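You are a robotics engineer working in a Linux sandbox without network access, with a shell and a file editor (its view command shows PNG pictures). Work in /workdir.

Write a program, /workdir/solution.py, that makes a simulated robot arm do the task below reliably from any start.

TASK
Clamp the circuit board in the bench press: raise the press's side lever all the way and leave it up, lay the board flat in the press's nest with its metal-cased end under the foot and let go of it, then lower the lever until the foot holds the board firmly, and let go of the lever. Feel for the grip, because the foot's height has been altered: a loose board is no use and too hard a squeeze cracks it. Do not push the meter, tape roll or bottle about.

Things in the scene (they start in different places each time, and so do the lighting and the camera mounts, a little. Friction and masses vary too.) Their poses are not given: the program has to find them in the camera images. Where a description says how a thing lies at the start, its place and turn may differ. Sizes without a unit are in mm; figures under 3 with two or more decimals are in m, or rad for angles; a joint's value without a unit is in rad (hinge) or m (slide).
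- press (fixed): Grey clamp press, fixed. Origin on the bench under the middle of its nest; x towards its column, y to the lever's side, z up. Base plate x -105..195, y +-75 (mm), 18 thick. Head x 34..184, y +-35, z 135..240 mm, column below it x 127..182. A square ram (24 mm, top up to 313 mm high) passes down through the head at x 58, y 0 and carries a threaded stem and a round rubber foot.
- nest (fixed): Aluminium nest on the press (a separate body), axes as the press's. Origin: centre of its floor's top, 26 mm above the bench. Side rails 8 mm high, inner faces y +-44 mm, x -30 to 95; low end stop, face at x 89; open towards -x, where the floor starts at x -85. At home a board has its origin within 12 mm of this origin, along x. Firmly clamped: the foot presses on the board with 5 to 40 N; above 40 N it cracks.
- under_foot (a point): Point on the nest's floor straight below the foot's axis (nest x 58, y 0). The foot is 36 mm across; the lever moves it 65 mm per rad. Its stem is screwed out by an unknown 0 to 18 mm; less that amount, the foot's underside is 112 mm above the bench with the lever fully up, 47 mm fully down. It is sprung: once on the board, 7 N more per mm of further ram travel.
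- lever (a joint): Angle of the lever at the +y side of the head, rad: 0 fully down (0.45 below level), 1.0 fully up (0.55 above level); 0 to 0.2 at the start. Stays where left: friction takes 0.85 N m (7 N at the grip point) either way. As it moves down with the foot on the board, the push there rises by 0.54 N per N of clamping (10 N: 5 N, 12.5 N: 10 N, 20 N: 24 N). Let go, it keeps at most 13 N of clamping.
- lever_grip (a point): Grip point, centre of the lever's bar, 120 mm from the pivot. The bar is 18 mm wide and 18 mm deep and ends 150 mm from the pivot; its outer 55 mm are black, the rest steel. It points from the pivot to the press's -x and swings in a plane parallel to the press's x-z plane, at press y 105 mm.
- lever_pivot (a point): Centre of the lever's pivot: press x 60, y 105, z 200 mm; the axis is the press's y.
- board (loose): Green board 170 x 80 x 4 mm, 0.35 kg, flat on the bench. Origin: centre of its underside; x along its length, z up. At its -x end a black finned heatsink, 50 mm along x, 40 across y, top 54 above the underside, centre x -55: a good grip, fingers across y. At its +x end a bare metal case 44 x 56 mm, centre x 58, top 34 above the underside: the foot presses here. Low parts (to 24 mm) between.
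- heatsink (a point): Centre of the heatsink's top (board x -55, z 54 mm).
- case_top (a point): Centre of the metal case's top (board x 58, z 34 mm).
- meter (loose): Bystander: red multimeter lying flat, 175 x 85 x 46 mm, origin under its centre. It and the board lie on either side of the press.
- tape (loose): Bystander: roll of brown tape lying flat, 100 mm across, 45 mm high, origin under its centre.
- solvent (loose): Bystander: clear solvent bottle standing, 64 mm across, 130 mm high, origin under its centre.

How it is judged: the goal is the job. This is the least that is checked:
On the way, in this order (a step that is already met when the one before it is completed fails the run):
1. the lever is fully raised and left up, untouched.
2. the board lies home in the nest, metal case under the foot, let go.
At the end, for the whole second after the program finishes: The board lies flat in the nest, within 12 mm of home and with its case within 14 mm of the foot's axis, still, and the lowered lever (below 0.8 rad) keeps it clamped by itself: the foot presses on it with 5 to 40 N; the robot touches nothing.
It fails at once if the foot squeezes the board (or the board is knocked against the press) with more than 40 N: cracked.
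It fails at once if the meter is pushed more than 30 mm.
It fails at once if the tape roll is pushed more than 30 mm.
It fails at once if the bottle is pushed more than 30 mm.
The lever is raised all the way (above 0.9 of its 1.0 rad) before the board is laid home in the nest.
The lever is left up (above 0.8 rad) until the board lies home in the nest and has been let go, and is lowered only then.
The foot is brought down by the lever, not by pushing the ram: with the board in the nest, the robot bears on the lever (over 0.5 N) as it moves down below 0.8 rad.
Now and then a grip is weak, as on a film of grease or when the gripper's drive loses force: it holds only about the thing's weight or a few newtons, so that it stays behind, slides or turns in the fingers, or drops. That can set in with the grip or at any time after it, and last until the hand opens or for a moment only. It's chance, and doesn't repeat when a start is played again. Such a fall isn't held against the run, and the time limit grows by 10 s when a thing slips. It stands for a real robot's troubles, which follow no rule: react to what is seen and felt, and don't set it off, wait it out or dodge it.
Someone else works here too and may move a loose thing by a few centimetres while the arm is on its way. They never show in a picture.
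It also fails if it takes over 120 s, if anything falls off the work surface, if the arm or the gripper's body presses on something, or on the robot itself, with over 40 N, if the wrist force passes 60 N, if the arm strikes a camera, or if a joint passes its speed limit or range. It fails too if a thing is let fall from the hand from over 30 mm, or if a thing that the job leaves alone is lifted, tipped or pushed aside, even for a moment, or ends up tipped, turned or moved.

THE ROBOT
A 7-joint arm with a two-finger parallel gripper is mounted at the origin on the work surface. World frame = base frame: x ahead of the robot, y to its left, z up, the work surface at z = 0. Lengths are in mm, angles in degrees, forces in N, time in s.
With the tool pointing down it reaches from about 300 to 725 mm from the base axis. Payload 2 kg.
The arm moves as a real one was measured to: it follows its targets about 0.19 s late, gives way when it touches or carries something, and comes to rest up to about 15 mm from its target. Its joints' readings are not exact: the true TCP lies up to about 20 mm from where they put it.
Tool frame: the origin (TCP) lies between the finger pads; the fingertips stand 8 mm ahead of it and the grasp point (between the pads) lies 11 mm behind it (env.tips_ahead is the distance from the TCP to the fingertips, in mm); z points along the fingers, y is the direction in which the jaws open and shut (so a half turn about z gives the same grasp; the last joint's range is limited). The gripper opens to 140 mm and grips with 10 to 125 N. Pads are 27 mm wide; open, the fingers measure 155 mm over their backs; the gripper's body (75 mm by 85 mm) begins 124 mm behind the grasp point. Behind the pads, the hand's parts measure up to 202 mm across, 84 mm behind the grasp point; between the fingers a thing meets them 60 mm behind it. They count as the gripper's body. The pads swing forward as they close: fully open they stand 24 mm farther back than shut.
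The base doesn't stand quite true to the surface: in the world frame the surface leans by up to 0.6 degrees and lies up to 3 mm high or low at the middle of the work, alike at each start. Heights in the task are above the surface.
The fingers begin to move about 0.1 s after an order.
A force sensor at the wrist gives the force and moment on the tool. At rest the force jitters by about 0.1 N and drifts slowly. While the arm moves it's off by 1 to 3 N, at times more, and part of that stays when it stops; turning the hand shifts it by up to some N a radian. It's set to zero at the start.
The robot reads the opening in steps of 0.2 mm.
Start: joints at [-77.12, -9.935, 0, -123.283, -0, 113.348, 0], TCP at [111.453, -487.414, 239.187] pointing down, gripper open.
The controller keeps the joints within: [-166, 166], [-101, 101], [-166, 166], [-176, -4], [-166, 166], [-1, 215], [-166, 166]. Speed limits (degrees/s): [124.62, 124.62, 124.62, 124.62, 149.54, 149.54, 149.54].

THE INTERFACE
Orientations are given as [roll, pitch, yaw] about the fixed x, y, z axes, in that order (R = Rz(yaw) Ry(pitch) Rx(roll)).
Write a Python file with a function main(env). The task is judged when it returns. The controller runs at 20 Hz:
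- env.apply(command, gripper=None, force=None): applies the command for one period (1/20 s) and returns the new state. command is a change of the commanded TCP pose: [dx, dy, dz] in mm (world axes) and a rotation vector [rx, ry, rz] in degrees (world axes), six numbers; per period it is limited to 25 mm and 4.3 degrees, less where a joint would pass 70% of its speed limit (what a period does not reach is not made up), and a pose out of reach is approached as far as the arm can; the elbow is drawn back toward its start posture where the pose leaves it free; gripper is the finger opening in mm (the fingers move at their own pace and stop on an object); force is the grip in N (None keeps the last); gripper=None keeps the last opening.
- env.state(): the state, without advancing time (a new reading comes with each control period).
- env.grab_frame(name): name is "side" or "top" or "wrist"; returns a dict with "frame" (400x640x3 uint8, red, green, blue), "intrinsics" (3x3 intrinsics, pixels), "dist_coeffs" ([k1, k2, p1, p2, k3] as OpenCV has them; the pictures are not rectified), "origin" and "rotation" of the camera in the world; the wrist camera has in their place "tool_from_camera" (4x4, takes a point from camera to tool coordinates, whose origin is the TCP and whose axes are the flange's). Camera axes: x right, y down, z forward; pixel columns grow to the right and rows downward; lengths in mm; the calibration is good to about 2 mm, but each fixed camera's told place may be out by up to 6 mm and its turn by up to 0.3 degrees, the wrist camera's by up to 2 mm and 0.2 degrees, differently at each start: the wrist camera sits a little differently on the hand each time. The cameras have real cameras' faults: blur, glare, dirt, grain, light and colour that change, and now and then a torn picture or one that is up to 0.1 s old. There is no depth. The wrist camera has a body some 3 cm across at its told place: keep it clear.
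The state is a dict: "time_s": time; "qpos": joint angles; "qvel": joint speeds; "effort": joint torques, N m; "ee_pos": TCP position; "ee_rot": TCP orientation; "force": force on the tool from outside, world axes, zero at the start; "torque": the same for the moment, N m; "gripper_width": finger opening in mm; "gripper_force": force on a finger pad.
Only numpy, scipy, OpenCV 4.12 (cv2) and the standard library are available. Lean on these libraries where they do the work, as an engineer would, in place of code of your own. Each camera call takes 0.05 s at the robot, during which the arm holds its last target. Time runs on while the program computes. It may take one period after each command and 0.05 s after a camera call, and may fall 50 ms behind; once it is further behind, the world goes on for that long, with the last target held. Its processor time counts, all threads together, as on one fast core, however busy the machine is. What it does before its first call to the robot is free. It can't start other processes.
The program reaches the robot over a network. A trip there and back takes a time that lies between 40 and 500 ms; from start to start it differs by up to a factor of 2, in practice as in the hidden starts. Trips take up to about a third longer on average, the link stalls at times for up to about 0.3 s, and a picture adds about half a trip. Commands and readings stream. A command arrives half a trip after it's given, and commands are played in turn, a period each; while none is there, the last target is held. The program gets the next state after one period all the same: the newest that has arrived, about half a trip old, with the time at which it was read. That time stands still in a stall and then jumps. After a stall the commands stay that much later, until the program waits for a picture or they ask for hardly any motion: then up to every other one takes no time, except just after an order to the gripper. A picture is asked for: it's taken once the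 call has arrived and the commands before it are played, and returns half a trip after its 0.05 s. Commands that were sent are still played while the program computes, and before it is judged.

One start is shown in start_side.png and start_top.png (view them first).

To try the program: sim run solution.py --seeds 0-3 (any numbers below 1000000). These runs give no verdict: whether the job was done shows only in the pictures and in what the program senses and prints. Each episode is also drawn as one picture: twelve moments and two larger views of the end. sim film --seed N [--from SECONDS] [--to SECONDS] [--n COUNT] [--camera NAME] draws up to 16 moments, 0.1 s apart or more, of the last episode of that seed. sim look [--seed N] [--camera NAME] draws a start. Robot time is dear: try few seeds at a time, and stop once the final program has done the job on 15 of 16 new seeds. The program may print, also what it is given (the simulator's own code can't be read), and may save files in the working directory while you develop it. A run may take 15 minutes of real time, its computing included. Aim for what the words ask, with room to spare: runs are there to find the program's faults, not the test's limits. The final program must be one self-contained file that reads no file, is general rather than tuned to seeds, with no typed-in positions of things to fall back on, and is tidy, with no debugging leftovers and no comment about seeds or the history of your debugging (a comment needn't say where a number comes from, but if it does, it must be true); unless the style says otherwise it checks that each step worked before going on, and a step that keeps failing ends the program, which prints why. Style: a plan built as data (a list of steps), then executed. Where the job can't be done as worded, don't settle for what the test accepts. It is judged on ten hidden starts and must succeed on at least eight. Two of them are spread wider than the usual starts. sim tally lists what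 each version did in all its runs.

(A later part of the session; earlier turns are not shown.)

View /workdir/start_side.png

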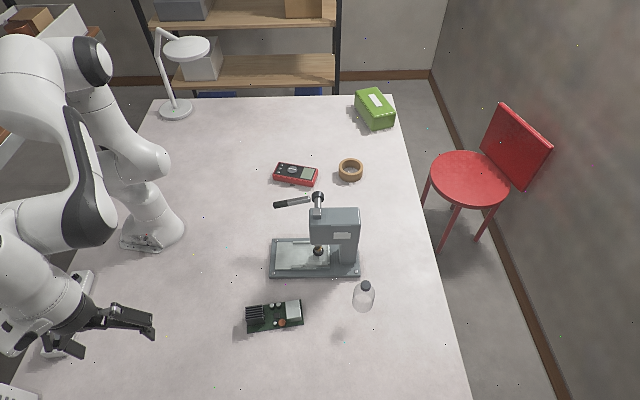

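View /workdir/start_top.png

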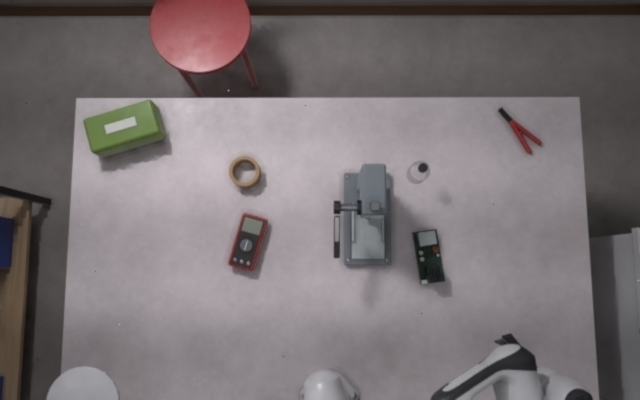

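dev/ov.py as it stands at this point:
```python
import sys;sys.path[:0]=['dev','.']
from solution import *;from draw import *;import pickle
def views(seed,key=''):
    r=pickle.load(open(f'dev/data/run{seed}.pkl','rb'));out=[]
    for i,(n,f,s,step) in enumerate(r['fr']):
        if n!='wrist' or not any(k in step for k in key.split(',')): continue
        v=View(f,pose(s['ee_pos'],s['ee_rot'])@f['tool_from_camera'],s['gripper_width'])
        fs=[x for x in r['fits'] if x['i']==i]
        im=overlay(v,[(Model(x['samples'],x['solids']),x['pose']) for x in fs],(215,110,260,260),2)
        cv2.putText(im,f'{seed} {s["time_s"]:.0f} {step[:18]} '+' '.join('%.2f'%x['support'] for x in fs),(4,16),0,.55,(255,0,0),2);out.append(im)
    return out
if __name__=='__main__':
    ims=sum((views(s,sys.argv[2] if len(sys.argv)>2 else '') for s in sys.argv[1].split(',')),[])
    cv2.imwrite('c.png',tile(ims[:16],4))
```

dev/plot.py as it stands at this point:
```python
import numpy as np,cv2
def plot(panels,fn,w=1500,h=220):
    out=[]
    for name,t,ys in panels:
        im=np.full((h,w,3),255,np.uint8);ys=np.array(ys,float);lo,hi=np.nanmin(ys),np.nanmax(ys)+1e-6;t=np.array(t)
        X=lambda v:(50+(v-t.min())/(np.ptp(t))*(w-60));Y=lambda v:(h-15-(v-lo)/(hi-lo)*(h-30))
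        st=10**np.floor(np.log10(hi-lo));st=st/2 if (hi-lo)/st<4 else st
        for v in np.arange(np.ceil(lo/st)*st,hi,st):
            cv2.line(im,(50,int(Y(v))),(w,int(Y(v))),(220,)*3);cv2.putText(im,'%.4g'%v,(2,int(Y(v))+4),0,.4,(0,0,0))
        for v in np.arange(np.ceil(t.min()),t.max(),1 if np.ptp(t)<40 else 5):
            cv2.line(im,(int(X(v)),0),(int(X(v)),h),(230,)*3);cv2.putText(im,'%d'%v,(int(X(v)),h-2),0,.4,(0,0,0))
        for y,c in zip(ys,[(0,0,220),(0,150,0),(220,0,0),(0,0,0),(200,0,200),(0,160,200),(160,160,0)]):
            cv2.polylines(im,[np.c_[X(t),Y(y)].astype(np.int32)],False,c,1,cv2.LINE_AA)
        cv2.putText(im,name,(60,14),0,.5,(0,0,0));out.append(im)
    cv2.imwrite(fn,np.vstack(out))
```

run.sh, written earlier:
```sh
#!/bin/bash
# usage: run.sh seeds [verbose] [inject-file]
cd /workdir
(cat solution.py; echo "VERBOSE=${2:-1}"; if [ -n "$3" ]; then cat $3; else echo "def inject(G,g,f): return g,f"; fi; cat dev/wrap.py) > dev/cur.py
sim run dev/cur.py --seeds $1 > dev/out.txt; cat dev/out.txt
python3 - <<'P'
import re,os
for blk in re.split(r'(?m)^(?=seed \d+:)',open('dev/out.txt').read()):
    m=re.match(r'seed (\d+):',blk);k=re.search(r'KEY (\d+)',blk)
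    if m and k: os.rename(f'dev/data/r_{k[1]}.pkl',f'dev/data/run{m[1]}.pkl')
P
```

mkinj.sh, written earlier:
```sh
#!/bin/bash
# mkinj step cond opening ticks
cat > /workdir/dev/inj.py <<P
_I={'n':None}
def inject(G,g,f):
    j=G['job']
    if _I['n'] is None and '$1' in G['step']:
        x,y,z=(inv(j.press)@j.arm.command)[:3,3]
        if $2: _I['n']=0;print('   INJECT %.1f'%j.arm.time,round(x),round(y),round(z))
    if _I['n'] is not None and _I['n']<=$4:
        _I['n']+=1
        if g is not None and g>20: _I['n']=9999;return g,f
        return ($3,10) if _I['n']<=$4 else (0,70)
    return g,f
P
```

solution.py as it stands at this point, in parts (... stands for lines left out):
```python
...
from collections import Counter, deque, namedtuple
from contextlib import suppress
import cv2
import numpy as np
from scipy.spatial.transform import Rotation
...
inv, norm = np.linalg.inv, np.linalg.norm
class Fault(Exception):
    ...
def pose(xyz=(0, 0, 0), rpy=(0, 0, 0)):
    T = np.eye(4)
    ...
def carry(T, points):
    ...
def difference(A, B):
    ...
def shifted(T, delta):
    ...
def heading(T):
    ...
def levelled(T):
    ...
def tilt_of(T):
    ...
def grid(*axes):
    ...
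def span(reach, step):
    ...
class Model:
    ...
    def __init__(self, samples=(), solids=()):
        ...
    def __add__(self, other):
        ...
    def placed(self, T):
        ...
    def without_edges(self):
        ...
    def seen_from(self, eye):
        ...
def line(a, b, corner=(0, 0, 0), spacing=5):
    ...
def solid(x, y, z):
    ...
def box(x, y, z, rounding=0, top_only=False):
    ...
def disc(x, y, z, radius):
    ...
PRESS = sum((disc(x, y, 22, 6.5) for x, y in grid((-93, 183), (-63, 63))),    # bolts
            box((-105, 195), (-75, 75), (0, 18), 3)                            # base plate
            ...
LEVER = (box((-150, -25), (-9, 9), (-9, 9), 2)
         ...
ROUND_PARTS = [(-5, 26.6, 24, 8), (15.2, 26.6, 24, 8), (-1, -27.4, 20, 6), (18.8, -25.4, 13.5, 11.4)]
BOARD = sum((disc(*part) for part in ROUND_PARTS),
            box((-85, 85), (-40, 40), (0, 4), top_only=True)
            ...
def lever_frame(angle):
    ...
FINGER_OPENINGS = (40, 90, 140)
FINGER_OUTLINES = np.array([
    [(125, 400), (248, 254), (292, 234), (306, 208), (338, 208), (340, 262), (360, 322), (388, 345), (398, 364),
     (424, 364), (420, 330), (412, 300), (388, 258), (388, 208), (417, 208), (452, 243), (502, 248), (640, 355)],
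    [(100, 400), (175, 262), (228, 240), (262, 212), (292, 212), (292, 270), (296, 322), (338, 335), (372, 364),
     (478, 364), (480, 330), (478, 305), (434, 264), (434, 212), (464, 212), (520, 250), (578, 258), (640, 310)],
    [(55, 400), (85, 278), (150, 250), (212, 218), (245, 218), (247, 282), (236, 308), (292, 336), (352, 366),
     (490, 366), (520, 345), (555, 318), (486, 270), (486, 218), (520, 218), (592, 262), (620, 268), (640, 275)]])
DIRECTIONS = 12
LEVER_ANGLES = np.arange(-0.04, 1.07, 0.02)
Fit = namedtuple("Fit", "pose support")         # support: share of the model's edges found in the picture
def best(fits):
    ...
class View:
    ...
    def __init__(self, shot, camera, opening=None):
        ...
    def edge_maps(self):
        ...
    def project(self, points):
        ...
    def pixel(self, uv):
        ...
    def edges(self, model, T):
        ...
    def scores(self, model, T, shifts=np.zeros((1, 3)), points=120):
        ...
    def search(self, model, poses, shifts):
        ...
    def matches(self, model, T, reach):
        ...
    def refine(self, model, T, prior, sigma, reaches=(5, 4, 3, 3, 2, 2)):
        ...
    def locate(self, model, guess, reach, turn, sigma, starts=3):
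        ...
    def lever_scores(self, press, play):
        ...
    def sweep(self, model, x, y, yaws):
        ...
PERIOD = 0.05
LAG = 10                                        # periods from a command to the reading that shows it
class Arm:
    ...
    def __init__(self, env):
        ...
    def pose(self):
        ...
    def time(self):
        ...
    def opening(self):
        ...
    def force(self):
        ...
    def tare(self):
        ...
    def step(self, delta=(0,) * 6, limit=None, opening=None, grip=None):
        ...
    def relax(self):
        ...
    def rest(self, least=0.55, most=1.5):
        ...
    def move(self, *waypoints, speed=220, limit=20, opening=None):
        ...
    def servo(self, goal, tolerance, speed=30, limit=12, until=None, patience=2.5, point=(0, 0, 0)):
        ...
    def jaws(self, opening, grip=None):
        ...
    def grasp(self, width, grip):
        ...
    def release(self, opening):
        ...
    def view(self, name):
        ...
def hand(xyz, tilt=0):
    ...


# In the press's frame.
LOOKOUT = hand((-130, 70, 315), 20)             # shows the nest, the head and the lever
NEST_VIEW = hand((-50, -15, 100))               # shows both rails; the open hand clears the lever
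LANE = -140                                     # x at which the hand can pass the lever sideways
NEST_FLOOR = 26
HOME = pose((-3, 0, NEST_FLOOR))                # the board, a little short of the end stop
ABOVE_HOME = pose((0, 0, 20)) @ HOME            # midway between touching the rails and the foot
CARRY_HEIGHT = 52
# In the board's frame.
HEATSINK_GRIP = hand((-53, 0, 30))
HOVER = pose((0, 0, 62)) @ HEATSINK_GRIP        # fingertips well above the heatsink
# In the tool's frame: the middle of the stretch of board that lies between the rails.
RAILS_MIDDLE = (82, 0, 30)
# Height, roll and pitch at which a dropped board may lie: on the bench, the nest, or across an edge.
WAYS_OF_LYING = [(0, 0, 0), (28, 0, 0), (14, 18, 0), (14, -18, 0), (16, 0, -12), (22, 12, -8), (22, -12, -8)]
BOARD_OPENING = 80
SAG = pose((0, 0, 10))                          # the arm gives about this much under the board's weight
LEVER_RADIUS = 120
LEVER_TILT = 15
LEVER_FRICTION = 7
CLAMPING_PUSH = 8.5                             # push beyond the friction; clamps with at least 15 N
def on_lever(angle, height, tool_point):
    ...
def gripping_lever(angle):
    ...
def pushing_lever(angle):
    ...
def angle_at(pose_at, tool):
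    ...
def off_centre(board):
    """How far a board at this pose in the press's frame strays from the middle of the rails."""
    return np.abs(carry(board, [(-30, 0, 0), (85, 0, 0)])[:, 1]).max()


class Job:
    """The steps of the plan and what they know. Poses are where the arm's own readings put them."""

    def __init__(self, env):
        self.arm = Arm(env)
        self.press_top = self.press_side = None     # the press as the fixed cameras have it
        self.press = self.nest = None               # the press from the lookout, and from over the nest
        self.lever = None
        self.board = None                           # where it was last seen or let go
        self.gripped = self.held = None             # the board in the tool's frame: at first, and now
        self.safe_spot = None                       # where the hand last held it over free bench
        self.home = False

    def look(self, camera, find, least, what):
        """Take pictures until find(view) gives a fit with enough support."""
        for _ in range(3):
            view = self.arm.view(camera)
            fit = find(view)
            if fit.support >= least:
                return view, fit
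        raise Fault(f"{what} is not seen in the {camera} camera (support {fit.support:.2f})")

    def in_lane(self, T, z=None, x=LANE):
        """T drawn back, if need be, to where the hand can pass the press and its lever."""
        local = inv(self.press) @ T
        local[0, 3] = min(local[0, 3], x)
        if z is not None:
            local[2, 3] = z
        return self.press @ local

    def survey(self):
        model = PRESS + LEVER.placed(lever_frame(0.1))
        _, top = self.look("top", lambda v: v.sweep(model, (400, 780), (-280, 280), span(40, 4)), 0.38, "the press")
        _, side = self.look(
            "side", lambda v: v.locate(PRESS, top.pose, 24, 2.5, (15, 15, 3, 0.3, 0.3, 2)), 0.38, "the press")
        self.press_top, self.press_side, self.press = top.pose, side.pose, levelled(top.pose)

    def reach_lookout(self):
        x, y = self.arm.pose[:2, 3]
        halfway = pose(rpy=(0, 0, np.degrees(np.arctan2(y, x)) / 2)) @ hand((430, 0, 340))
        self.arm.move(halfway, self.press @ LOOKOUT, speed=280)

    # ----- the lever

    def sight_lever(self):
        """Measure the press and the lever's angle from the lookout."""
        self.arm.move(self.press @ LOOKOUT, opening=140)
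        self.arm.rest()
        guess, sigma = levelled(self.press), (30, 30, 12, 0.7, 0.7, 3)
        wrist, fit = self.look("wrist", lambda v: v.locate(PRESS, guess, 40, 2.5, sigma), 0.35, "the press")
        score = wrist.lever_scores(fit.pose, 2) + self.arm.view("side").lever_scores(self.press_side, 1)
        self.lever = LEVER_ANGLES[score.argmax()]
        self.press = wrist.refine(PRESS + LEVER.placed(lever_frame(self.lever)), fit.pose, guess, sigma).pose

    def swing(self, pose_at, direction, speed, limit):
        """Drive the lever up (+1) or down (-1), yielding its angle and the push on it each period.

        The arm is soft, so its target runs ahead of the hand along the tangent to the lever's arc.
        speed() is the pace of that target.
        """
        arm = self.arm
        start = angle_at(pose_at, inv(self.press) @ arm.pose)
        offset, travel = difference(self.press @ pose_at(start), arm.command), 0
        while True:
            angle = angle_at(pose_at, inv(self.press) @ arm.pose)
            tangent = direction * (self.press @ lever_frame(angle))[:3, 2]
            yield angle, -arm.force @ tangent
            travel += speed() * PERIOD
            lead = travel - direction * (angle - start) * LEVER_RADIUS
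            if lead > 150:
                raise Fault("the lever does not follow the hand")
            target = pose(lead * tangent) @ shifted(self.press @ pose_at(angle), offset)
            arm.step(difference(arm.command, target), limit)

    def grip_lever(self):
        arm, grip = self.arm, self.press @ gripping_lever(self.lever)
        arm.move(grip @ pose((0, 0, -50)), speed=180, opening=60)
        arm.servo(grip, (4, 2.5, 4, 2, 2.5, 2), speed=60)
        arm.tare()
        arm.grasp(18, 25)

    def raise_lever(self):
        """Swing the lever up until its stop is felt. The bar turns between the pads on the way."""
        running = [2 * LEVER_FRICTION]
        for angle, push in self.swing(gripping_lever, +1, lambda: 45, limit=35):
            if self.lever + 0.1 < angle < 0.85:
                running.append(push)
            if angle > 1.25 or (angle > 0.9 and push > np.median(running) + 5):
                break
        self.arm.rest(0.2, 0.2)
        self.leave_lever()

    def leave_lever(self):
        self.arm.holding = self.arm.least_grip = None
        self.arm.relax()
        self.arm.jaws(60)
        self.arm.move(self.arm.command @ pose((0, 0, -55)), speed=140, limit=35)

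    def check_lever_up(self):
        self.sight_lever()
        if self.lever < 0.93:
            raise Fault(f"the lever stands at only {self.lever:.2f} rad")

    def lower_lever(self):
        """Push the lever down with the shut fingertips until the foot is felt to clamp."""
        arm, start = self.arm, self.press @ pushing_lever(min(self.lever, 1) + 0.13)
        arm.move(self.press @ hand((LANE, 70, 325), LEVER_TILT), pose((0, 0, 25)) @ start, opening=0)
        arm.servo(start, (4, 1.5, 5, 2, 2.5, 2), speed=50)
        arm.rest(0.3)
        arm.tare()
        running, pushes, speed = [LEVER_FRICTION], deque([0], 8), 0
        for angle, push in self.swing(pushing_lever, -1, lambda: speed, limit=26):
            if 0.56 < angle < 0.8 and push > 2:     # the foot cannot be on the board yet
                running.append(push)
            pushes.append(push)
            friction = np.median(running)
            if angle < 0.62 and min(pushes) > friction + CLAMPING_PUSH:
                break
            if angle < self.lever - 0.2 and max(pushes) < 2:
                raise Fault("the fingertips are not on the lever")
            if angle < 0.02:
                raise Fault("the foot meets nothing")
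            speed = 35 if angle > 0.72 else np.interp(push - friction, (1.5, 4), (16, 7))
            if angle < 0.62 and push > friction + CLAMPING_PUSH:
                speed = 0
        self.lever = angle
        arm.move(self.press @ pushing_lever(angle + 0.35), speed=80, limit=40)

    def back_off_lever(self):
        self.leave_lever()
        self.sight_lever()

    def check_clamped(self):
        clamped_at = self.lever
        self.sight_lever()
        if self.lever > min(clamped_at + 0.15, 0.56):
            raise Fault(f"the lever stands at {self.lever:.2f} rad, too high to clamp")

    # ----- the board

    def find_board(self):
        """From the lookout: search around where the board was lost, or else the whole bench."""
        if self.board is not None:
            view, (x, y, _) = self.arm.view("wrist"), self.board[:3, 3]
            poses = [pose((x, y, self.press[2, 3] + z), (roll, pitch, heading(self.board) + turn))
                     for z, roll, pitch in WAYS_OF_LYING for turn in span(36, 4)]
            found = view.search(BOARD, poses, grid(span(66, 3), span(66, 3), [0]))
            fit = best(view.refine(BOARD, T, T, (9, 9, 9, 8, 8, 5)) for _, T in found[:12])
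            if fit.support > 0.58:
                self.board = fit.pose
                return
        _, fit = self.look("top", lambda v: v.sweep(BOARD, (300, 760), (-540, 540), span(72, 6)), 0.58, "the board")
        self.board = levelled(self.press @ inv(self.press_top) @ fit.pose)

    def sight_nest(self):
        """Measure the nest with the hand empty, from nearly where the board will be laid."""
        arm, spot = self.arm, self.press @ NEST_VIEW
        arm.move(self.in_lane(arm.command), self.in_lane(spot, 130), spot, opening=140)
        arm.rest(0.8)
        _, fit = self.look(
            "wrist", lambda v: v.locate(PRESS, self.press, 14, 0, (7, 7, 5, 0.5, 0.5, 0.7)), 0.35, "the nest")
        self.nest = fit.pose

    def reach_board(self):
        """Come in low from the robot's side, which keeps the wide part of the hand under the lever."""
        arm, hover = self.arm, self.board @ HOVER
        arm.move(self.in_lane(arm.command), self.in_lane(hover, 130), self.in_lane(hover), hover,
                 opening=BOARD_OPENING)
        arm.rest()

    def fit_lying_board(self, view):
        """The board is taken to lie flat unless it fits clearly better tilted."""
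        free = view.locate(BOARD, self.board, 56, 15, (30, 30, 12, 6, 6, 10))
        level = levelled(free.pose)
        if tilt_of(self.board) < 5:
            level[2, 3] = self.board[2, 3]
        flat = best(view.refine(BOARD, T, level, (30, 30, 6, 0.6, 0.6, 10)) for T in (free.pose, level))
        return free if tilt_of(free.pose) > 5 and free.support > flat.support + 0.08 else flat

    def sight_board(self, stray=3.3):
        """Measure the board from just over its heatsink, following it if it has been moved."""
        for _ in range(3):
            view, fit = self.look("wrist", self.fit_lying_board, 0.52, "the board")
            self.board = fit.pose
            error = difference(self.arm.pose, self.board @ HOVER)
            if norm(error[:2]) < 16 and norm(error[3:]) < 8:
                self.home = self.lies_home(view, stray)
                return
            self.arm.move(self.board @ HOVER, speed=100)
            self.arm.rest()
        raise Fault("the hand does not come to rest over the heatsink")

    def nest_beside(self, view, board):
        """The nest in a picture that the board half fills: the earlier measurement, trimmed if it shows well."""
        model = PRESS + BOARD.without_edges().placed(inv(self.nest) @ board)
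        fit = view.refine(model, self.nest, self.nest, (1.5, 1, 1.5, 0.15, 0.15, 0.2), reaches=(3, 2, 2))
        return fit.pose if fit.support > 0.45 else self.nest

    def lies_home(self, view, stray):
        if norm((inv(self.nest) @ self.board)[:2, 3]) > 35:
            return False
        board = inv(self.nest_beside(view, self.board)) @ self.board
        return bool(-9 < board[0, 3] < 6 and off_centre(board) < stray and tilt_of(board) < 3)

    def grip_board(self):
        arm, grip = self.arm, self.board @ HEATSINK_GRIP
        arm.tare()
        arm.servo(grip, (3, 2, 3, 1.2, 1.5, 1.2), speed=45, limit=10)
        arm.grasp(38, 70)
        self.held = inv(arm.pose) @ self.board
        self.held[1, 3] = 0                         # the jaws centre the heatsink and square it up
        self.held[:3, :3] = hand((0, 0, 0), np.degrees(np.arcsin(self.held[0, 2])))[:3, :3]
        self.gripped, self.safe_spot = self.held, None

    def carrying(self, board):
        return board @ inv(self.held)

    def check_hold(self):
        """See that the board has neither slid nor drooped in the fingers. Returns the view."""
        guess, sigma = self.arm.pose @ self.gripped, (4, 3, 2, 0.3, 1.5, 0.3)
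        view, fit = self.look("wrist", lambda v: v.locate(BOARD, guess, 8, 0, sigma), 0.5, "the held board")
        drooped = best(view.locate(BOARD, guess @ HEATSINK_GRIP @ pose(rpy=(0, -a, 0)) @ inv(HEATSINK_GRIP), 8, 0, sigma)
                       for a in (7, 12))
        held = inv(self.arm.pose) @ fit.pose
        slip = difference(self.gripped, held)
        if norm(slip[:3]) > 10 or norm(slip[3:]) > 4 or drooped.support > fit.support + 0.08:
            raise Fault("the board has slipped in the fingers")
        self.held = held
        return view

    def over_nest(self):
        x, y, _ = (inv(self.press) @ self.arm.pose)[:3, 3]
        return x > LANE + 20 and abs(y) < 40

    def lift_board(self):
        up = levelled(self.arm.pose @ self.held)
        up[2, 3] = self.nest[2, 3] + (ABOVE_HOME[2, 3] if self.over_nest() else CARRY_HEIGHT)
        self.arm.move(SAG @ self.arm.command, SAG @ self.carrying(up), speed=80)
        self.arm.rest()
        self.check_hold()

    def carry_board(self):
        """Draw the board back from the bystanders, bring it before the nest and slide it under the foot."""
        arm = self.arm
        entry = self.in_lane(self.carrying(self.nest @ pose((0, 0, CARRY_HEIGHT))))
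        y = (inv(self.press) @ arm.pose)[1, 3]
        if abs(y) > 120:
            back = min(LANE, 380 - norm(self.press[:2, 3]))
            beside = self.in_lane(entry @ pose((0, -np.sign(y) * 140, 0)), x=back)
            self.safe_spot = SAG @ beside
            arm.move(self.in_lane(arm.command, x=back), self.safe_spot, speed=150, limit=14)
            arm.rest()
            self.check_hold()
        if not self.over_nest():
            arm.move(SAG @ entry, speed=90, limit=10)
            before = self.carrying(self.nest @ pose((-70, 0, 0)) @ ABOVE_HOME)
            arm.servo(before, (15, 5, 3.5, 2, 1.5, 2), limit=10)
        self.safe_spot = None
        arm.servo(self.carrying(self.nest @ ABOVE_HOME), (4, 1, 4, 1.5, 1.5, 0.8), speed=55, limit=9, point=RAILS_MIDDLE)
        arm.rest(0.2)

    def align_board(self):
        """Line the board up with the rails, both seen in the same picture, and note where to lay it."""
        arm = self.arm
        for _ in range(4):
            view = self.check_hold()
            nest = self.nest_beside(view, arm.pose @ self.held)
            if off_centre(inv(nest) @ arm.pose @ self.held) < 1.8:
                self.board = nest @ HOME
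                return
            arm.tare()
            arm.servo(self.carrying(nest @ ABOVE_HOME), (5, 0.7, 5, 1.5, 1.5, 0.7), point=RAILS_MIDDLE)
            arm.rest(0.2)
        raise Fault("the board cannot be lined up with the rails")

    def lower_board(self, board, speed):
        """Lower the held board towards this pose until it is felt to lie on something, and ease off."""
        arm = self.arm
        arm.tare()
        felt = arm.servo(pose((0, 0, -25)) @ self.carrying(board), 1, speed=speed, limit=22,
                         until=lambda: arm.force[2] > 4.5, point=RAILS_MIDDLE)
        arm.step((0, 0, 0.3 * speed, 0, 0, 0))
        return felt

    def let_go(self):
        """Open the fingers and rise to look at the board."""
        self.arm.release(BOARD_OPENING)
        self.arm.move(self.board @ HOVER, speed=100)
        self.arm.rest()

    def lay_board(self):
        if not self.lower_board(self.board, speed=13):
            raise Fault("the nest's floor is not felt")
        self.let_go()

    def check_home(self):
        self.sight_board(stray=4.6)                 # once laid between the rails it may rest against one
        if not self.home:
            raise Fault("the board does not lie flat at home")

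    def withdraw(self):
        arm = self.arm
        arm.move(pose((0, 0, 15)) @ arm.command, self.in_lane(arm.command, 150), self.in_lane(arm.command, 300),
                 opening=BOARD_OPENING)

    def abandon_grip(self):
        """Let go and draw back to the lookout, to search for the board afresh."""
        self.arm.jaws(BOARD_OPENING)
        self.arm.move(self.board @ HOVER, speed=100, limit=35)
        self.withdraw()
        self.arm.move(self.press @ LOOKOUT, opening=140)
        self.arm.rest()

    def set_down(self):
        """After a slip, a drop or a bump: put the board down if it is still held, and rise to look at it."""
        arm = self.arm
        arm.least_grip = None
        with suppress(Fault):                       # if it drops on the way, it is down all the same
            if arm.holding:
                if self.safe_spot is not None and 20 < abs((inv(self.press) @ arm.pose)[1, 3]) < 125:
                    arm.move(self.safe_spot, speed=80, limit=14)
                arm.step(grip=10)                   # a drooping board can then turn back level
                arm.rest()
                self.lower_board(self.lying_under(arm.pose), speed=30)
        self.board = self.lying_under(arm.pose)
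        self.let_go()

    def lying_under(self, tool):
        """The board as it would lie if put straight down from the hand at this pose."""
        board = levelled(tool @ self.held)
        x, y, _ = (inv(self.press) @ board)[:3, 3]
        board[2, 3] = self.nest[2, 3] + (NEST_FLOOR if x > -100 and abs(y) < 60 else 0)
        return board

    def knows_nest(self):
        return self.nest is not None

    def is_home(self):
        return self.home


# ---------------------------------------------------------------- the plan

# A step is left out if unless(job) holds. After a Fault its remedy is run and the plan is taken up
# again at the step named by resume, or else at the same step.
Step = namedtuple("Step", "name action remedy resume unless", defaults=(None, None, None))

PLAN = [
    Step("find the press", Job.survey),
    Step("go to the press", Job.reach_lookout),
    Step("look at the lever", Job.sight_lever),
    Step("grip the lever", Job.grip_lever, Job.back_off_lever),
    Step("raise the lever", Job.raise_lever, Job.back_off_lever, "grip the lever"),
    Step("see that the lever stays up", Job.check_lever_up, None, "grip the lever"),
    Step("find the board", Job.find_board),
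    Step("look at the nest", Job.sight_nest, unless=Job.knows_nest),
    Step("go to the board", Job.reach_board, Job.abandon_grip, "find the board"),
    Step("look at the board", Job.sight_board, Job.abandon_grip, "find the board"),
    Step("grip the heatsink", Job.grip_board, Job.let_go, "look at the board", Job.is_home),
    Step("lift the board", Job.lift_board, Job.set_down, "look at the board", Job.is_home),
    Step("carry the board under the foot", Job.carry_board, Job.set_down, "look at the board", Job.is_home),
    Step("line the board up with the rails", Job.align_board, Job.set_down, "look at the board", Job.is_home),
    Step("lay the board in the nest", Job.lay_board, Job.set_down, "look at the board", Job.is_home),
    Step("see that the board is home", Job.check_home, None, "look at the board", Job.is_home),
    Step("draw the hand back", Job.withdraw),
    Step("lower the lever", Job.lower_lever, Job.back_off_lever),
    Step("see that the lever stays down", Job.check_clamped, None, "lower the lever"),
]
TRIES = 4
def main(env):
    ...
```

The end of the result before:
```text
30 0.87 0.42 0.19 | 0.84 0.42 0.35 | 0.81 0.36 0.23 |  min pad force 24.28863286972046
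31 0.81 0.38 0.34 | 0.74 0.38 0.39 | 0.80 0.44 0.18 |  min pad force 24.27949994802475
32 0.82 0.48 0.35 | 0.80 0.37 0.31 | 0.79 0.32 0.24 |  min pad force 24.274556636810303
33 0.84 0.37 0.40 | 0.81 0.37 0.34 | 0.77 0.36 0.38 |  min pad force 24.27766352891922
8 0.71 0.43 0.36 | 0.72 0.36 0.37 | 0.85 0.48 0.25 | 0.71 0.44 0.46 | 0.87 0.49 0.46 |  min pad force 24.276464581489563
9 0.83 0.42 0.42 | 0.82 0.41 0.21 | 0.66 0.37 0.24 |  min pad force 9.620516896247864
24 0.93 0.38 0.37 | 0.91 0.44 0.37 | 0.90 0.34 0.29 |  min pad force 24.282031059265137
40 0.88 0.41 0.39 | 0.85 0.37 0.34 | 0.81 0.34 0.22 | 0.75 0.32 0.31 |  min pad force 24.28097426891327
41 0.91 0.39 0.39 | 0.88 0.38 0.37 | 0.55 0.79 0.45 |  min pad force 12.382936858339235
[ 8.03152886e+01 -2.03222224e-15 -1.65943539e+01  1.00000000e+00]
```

```bash
cd /workdir; python3 - <<'E'
exec(open('dev/ed.py').read())
rep("        if self.lever < 0.93:","        if not self.lever_is_up():")
rep('''    def knows_nest(self):''','''    # ----- conditions for leaving a step out

    def lever_is_up(self):
        return self.lever > 0.93

    def knows_nest(self):''')
rep('Job.grip_lever, Job.back_off_lever),','Job.grip_lever, Job.back_off_lever, unless=Job.lever_is_up),')
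rep('Job.back_off_lever, "grip the lever"),','Job.back_off_lever, "grip the lever", Job.lever_is_up),')
rep('Job.check_lever_up, None, "grip the lever"),','Job.check_lever_up, resume="grip the lever"),')
rep('Job.check_clamped, None, "lower the lever"),','Job.check_clamped, resume="lower the lever"),')
save()
E
f(){ grep -v '^ *\(top\|side\) \|wrist press\|final press' | sed -n '1,2p;/INJECT/,$p'; }
dev/mkinj.sh carry 'abs(y)<12' 46 3; dev/run.sh 42 1 dev/inj.py | f
dev/mkinj.sh lift 'z>35' 40.2 200; dev/run.sh 43 1 dev/inj.py | f
dev/mkinj.sh carry 'abs(y)<45' 46 3; dev/run.sh 12 1 dev/inj.py | f
dev/mkinj.sh raise 'z>230' 24 6; dev/run.sh 44 1 dev/inj.py | f
```

```text
seed 42: ran (84.88 s, 4.12 s of it while the program computed)
  peaks (forces smoothed over 0.04 s; joint_speed as a share of its limit): {'wrist_N': 26.46, 'joint_speed': 0.39}
       INJECT 43.1 -148 11 88
    43.6 carry the board under the foot 
    44 s: could not carry the board under the foot: the grip has gone weak.
    46.5 remedy 
           wrist board 0.72 [-24.6  -2.2  10.6   1.1  -8.5   1.8]
           final board 0.72 [-24.6  -2.2  10.6   1.1  -8.5   1.8]
           wrist board 0.82 [ 0.8  0.8  2.6  0.2 -4.6 -1.1]
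           final board 0.82 [ 0.8  0.8  2.6  0.2 -4.6 -1.1]
    49.5 look at the board 
    53.4 grip the heatsink 
           wrist board 0.87 [-0.  -0.6  0.4  0.   0.2 -0. ]
           wrist board 0.54 [ 5.5  0.6  0.1 -0.   0.3  0.1]
           wrist board 0.29 [ 6.5  0.8 -0.3 -0.1  0.7  0. ]
    55.9 lift the board 
    59.9 carry the board under the foot 
           wrist board 0.75 [ 0.2 -0.2  0.7 -0.   0.2 -0. ]
           wrist board 0.54 [ 5.7  0.6  0.1 -0.   0.3  0. ]
           wrist board 0.23 [ 5.9  1.  -0.1 -0.   0.6  0. ]
    60.4 line the board up with the rails 
    66.4 lay the board in the nest 
           wrist board 0.90 [ 4.3 -2.4 -3.  -0.3 -0.6 -0.3]
           final board 0.83 [ 4.  -2.4 -2.8  0.5  0.2 -0.1]
    66.9 see that the board is home 
    68.8 draw the hand back 
    80.4 lower the lever lever 0.25
    83.3 see that the lever stays down lever 0.30
    The board is clamped, after 83 s.
    KEY 365041
seed 42 drawn, picture: /workdir/pics/film_48_42.png
1 run
seed 43: ran (77.64 s, 3.42 s of it while the program computed)
  peaks (forces smoothed over 0.04 s; joint_speed as a share of its limit): {'wrist_N': 22.51, 'joint_speed': 0.34}
       INJECT 32.4 -111 374 37
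    32.7 lift the board 
    33 s: could not lift the board: the grip has gone weak.
    37.7 remedy 
           wrist board 0.94 [ 1.1  0.  -1.7  0.2 -1.   0.2]
           final board 0.91 [ 0.7 -0.1 -1.4  0.  -0.1  0.4]
    38.1 look at the board 
    41.9 grip the heatsink 
           wrist board 0.81 [-0.7  0.2  1.   0.   0.  -0. ]
           wrist board 0.43 [ 1.3  0.6 -0.3 -0.   0.   0. ]
           wrist board 0.34 [ 2.4  1.  -0.3 -0.   0.2  0. ]
    44.2 lift the board 
           wrist board 0.86 [-0.8 -2.   1.  -0.   0.1  0. ]
           wrist board 0.31 [ 1.  -0.   0.  -0.   0.1 -0. ]
           wrist board 0.33 [ 2.3 -1.3 -0.1 -0.   0.3  0.1]
    54.0 carry the board under the foot 
           wrist board 0.85 [-0.5  0.6  1.1  0.  -0.  -0. ]
           wrist board 0.36 [ 4.6  1.8  0.6 -0.   0.2  0. ]
           wrist board 0.29 [ 1.8  5.3  0.3 -0.   0.3 -0. ]
    54.4 line the board up with the rails 
    60.1 lay the board in the nest 
           wrist board 0.96 [ 2.5 -3.  -2.5 -0.4  0.1 -0.4]
           final board 0.92 [ 2.4 -3.  -2.6  0.3  0.4 -0.3]
    60.4 see that the board is home 
    62.2 draw the hand back 
    73.5 lower the lever lever 0.18
    76.1 see that the lever stays down lever 0.22
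    The board is clamped, after 76 s.
    KEY 388338
seed 43 drawn, picture: /workdir/pics/film_49_43.png
1 run
seed 12: ran (81.93 s, 4.25 s of it while the program computed)
  peaks (forces smoothed over 0.04 s; joint_speed as a share of its limit): {'wrist_N': 24.46, 'joint_speed': 0.6}
       INJECT 41.6 -141 -43 94
    41.9 carry the board under the foot 
    42 s: could not carry the board under the foot: the grip has gone weak.
    44.6 remedy 
           wrist board 0.83 [-53.9  20.1 -14.5   0.5  -8.4  -3. ]
           final board 0.83 [-53.9  20.1 -14.5   0.5  -8.4  -3. ]
           wrist board 0.82 [ 0.3  3.9  2.6 -0.9 -3.3 -0.6]
           final board 0.82 [ 0.3  3.9  2.6 -0.9 -3.3 -0.6]
    47.3 look at the board 
    51.7 grip the heatsink 
           wrist board 0.81 [-1.5  1.8  1.2 -0.  -0.   0. ]
           wrist board 0.41 [ 4.2  2.   0.1  0.   0.1 -0. ]
           wrist board 0.39 [ 1.8  0.1 -0.4 -0.  -0.1 -0. ]
    54.5 lift the board 
    59.5 carry the board under the foot 
           wrist board 0.86 [-2.   0.5  0.9  0.   0.   0. ]
           wrist board 0.42 [ 3.   1.   0.6 -0.  -0.1 -0. ]
           wrist board 0.23 [ 6.3  1.2  0.1  0.1  0.3 -0. ]
    59.9 line the board up with the rails 
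    65.7 lay the board in the nest 
           wrist board 0.74 [ 6.  -0.2 -0.7  1.5 -2.2  0.6]
           final board 0.69 [ 4.9 -0.6  0.2  0.3  0.4  0.8]
    66.0 see that the board is home 
    67.8 draw the hand back 
    77.9 lower the lever lever 0.36
    80.4 see that the lever stays down lever 0.32
    The board is clamped, after 80 s.
    KEY 373745
seed 12 drawn, picture: /workdir/pics/film_50_12.png
1 run
seed 44: ran (83.34 s, 3.89 s of it while the program computed)
  peaks (forces smoothed over 0.04 s; joint_speed as a share of its limit): {'wrist_N': 28.03, 'joint_speed': 0.34}
       INJECT 12.8 -50 103 231
    13.1 raise the lever lever 0.00
    13 s: could not raise the lever: the grip has gone weak.
    17.7 remedy 
    21.9 grip the lever lever 0.40
    27.6 raise the lever lever 0.40
    30.2 see that the lever stays up lever 0.98
    30.6 find the board 
    35.0 look at the nest 
    39.9 go to the board 
           wrist board 0.88 [-18.3   9.6   1.5   0.2   0.2   2.7]
           final board 0.88 [-18.2   9.6   1.4   0.    0.    2.7]
           wrist board 0.92 [-0.4  1.1  1.1 -0.1 -1.3 -0.3]
           final board 0.87 [-0.8  1.1  1.3 -0.  -0.1 -0.1]
    42.2 look at the board 
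    46.1 grip the heatsink 
           wrist board 0.82 [-0.6 -0.8 -0.5  0.  -0.1  0. ]
           wrist board 0.47 [ 1.6 -0.3  0.6  0.   0.1 -0. ]
           wrist board 0.36 [ 2.8 -0.1 -0.1 -0.   0.2  0. ]
    48.2 lift the board 
           wrist board 0.81 [-1.1 -0.9 -0.4  0.  -0.1 -0. ]
           wrist board 0.46 [ 1.   0.   0.7 -0.   0.1 -0. ]
           wrist board 0.36 [ 2.   0.3  0.  -0.   0.1  0. ]
    60.6 carry the board under the foot 
           wrist board 0.80 [-0.1 -0.4 -0.9  0.  -0.1 -0. ]
           wrist board 0.52 [ 2.   0.5  0.6 -0.   0.1 -0. ]
           wrist board 0.46 [ 2.   5.5  0.4 -0.1  0.3 -0. ]
    61.1 line the board up with the rails 
    66.9 lay the board in the nest 
           wrist board 0.92 [ 1.4 -2.7 -5.1 -0.7 -0.5 -0.4]
           final board 0.90 [ 1.  -2.7 -4.7  0.1  0.4 -0.2]
    67.3 see that the board is home 
    69.1 draw the hand back 
    78.6 lower the lever lever 0.41
    81.8 see that the lever stays down lever 0.42
    The board is clamped, after 82 s.
    KEY 383156
seed 44 drawn, picture: /workdir/pics/film_51_44.png
1 run
```

```bash
cd /workdir; cat > dev/inj.py <<'E'
def inject(G,g,f): return g,f
_lg=Job.let_go
def _let(self):
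    arm=self.arm
    def meas(tag,sg):
        arm.rest(.5,.6);v=arm.view('wrist');g=arm.pose@self.held
        b=v.locate(BOARD,g,6,0,sg);n=self.nest_beside(v,b.pose)
        print('  ',tag,'kin',difference(pose((0,0,26)),inv(n)@g),'vis',difference(pose((0,0,26)),inv(n)@b.pose),'%.2f'%b.support,'F',arm.force,arm.opening)
    meas('landed',(4,3,2,.3,1.5,.3))
    arm.step(grip=10);meas('light ',(4,3,2,.3,1.5,.3))
    arm.release(80);meas('open  ',(4,3,2,.3,1.5,2))
    arm.move(self.board @ HOVER, speed=100);arm.rest()
Job.let_go=_let
PLAN[:]=PLAN[:[s.name for s in PLAN].index('draw the hand back')]
E
dev/run.sh 43-44 0 dev/inj.py; python3 dev/sum.py 43 44;  python3 dev/ov.py 43,44 'line,lay,home'
```

```text
seed 43: ran (55.19 s, 3.32 s of it while the program computed)
  peaks (forces smoothed over 0.04 s; joint_speed as a share of its limit): {'wrist_N': 23.16, 'joint_speed': 0.33}
  printed:
       landed kin [ 0.1 -2.1  0.9 -0.1 -0.1 -0.1] vis [-0.4 -2.4  1.4 -0.1 -0.1 -0.1] 0.74 F [-1.   0.8  8. ] 37.449999999999996
       light  kin [ 0.1 -2.1  0.8 -0.1 -0.1 -0.1] vis [-0.5 -2.4  1.3 -0.1 -0.1 -0.1] 0.76 F [-0.9  0.8  8.1] 37.449999999999996
       open   kin [ 0.7 -2.8 -0.5 -0.2 -0.4 -0.1] vis [-0.5 -3.  -0.5 -0.2 -0.4  0.2] 0.85 F [-0.  0.  4.] 80.036
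    The board is clamped, after 53 s.
    KEY 388338
seed 44: ran (60.48 s, 3.75 s of it while the program computed)
  peaks (forces smoothed over 0.04 s; joint_speed as a share of its limit): {'wrist_N': 24.67, 'joint_speed': 0.35}
  printed:
       landed kin [ 0.2 -1.9 -2.9 -0.1 -0.  -0. ] vis [ 0.2 -2.2 -3.3 -0.1 -0.1 -0.1] 0.87 F [-2.2  0.7  9.5] 37.449999999999996
       light  kin [ 0.1 -1.9 -3.  -0.1 -0.  -0. ] vis [ 0.3 -2.2 -3.5 -0.1 -0.1 -0. ] 0.88 F [-2.2  0.7  9.8] 37.449999999999996
       open   kin [ 2.2 -2.1 -5.3 -0.1 -0.4 -0. ] vis [ 0.5 -2.2 -5.2 -0.2 -0.6  0.3] 0.86 F [-0.1  0.1  3.4] 80.036
    The board is clamped, after 59 s.
    KEY 383156
seed 43 drawn, picture: /workdir/pics/film_53_43.png
seed 44 drawn, picture: /workdir/pics/film_53_44.png
2 run
43: T 53 up [1.0] al [0.3 0.1] nest-press [ 0.4  1.  -4.6 -0.2 -0.1  0.6] land [ 0.8 -1.3 -0.1] home [-0.1 -4.  -0.5 -0.5  0.1  0. ] ymax 44.0 ptp 0.7 IndexError('list index out of range') {'tp': 0.62, 'sp': 0.73, 'wp': 0.63, 'tb': 0.88, 'wb': 0.21} q4 -166
44: T 59 up [1.0] al [-0.5 -0.1] nest-press [-0.6  2.7  1.6 -0.  -0.1  0.7] land [ 1.7 -1.6 -4.5] home [ 0.2 -3.6 -5.4 -0.2  0.6  0.1] ymax 43.7 ptp 1.5 IndexError('list index out of range') {'tp': 0.51, 'sp': 0.73, 'wp': 0.53, 'tb': 0.81, 'wb': 0.33} q4 -165
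```

```bash
cd /workdir; cat > dev/desc.py <<'E'
import sys;sys.path[:0]=['dev','.']
from solution import *;from plot import plot;import pickle
pan=[]
for seed in sys.argv[1:]:
    r=pickle.load(open(f'dev/data/run{seed}.pkl','rb'));e=[e for e in r['ev'] if e[0].startswith('line')][-1];d=e[2]
    L=[l for l in r['log'] if l[0].startswith('lay') and e[1]<=l[2]['time_s']<e[1]+4.5]
    N=d['board'];at=pose((30,0,0))
    E=np.array([difference(at,inv(N)@pose(l[2]['ee_pos'],l[2]['ee_rot'])@d['held']@at) for l in L]);C=np.array([difference(at,inv(N)@l[1]@d['held']@at) for l in L])
    F=np.array([l[2]['force'][2]-l[3][2] for l in L])
    pan.append((f'{seed} x r,y g,z/5 b,cmd y k,F/2 m, yaw',[l[2]['time_s']-e[1] for l in L],[E[:,0],E[:,1],np.clip(E[:,2]/5,-6,6),C[:,1],F/2,E[:,5]]))
plot(pan,'a.png',w=1000,h=230)
E
python3 dev/desc.py 43 44 42 30 31 32
```

View /workdir/a.png

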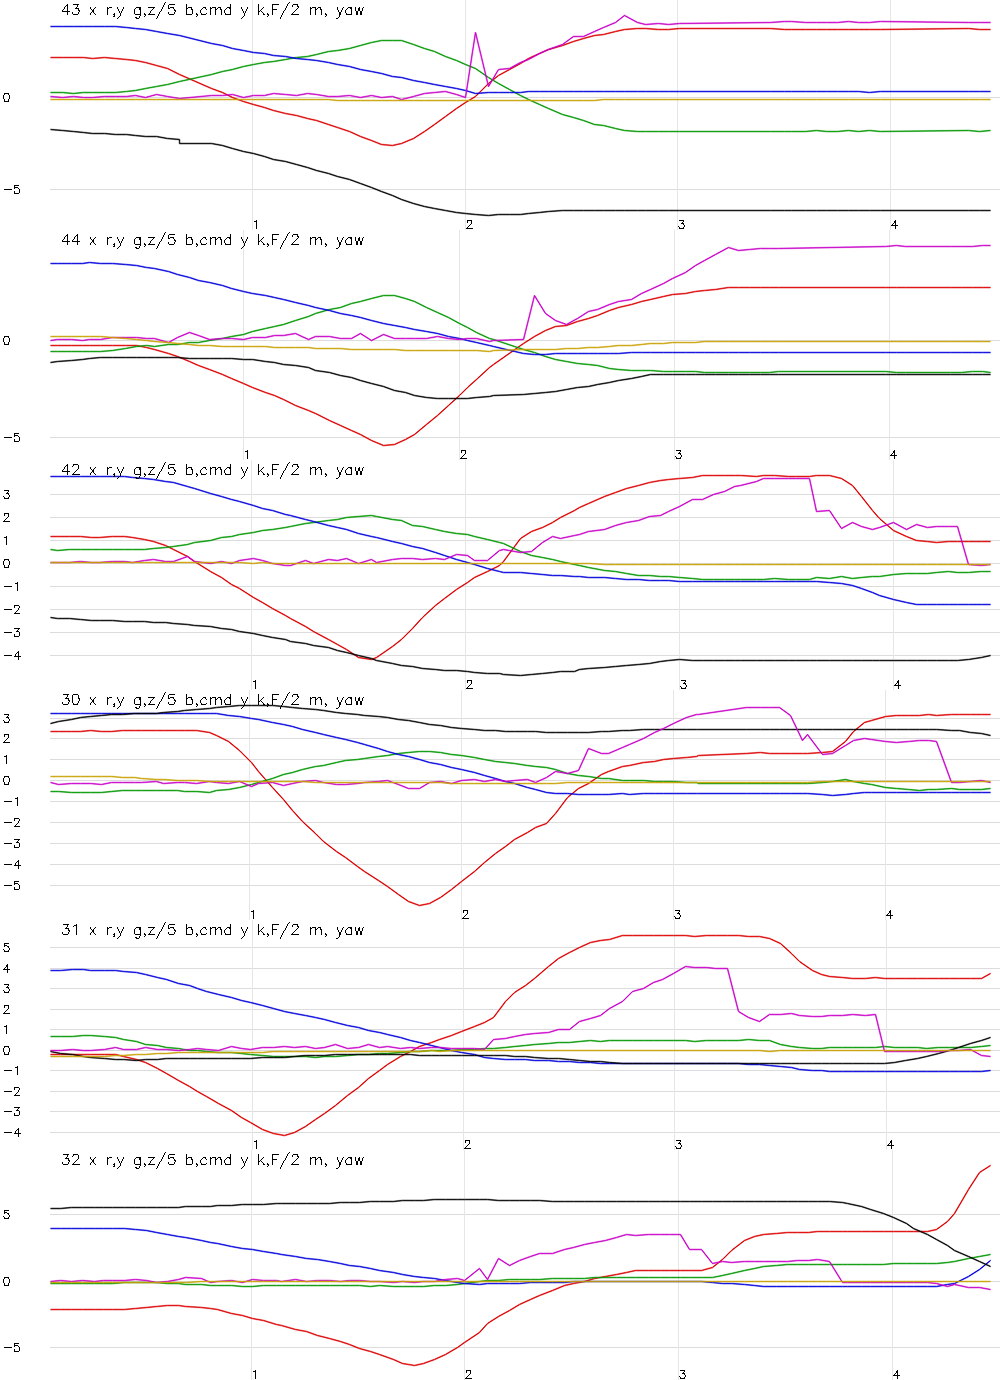

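```bash
cd /workdir; python3 - <<'E'
exec(open('dev/ed.py').read())
rep("HOME = pose((-3, 0, NEST_FLOOR))                # the board, a little short of the end stop","HOME = pose((-5, 0, NEST_FLOOR))                # the board, a little short of the end stop")
rep("CARRY_HEIGHT = 52\n","OVER_RAILS = pose((0, 0, 11)) @ HOME\nCARRY_HEIGHT = 52\n")
rep('''(4, 1, 4, 1.5, 1.5, 0.8), speed=55, limit=9, point=RAILS_MIDDLE)
        arm.rest(0.2)
''','''(8, 3, 5, 2, 2, 2), speed=55, limit=9)
''')
between("    def align_board(","    def lower_board(",'''    def align_board(self):
        """Line the board up just over the rails, both seen in the same picture, and note where to lay it.

        Coming down first takes up the joints' friction, which would swing the board aside later.
        """
        arm, nest = self.arm, self.nest
        for _ in range(4):
            arm.servo(self.carrying(nest @ OVER_RAILS), (3, 0.8, 2, 1.2, 1.2, 0.7), speed=20, point=RAILS_MIDDLE)
            arm.rest(0.2)
            view = self.check_hold()
            nest = self.nest_beside(view, arm.pose @ self.held)
            if off_centre(inv(nest) @ arm.pose @ self.held) < 1.8:
                self.board = nest @ HOME
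                return
        raise Fault("the board cannot be lined up with the rails")

''')
rep("arm.servo(pose((0, 0, -25)) @ self.carrying(board), 1,","arm.servo(self.carrying(board @ pose((0, 0, -25))), 1,")
rep("self.board, speed=13)","self.board, speed=9)")
save()
E
dev/run.sh 43-46 0; python3 dev/sum.py 43 44 45 46; python3 dev/desc.py 43 44 45 46
```

View /workdir/a.png

```text
seed 43: ran (70.51 s, 3.46 s of it while the program computed)
  peaks (forces smoothed over 0.04 s; joint_speed as a share of its limit): {'wrist_N': 23.21, 'joint_speed': 0.34}
  printed:
    The board is clamped, after 69 s.
    KEY 388338
seed 44: ran (71.68 s, 3.8 s of it while the program computed)
  peaks (forces smoothed over 0.04 s; joint_speed as a share of its limit): {'wrist_N': 24.73, 'joint_speed': 0.35}
  printed:
    The board is clamped, after 70 s.
    KEY 383156
seed 45: ran (64.48 s, 3.45 s of it while the program computed)
  peaks (forces smoothed over 0.04 s; joint_speed as a share of its limit): {'wrist_N': 22.82, 'joint_speed': 0.39}
  printed:
    The board is clamped, after 63 s.
    KEY 363894
seed 46: ran (68.07 s, 3.42 s of it while the program computed)
  peaks (forces smoothed over 0.04 s; joint_speed as a share of its limit): {'wrist_N': 23.09, 'joint_speed': 0.39}
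  printed:
    The board is clamped, after 67 s.
    KEY 376406
seed 43 drawn, picture: /workdir/pics/film_57_43.png
seed 44 drawn, picture: /workdir/pics/film_57_44.png
seed 45 drawn, picture: /workdir/pics/film_57_45.png
seed 46 drawn, picture: /workdir/pics/film_57_46.png
4 run
43: T 69 up [1.0] al [-0.3 -0.3] nest-press [ 0.6  1.1 -4.8 -0.2 -0.1  0.5] land [-2.4 -1.5  0.9] home [-3.5 -3.6 -0.6 -0.5  0.1  0. ] ymax 43.7 ptp 0.8 fric 4.5 clamp 19 ang 0.15/0.20  {'tp': 0.62, 'sp': 0.73, 'wp': 0.63, 'tb': 0.88, 'wb': 0.34} q4 -166
44: T 70 up [0.98] al [-0.2  0. ] nest-press [-4.8  2.7  0.2 -0.  -0.1  0.6] land [-1.3 -1.6 -3.4] home [-2.4 -3.6 -4.4 -0.1  0.3  0.2] ymax 43.7 ptp 0.6 fric 5.1 clamp 19 ang 0.40/0.42  {'tp': 0.51, 'sp': 0.73, 'wp': 0.5, 'tb': 0.81, 'wb': 0.33} q4 -165
45: T 63 up [1.02] al [-0.3 -0.6] nest-press [-1.   2.5 -4.4 -0.  -0.   0.5] land [-3.6 -0.5  3.9] home [-1.4 -2.9  0.3 -0.4  0.6 -0. ] ymax 42.9 ptp 1.7 fric 5.0 clamp 19 ang 0.25/0.24  {'tp': 0.65, 'sp': 0.76, 'wp': 0.59, 'tb': 0.82, 'wb': 0.27} q4 -153
46: T 67 up [1.0] al [0.1 0.8] nest-press [ 3.7  1.9 -4.3 -0.1 -0.1  0.4] land [-0.2 -0.6 -2.9] home [-2.7 -2.7 -2.9  0.3  0.2 -0.4] ymax 43.3 ptp 0.9 fric 5.5 clamp 20 ang 0.27/0.34  {'tp': 0.68, 'sp': 0.7, 'wp': 0.62, 'tb': 0.86, 'wb': 0.3} q4 -161
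```

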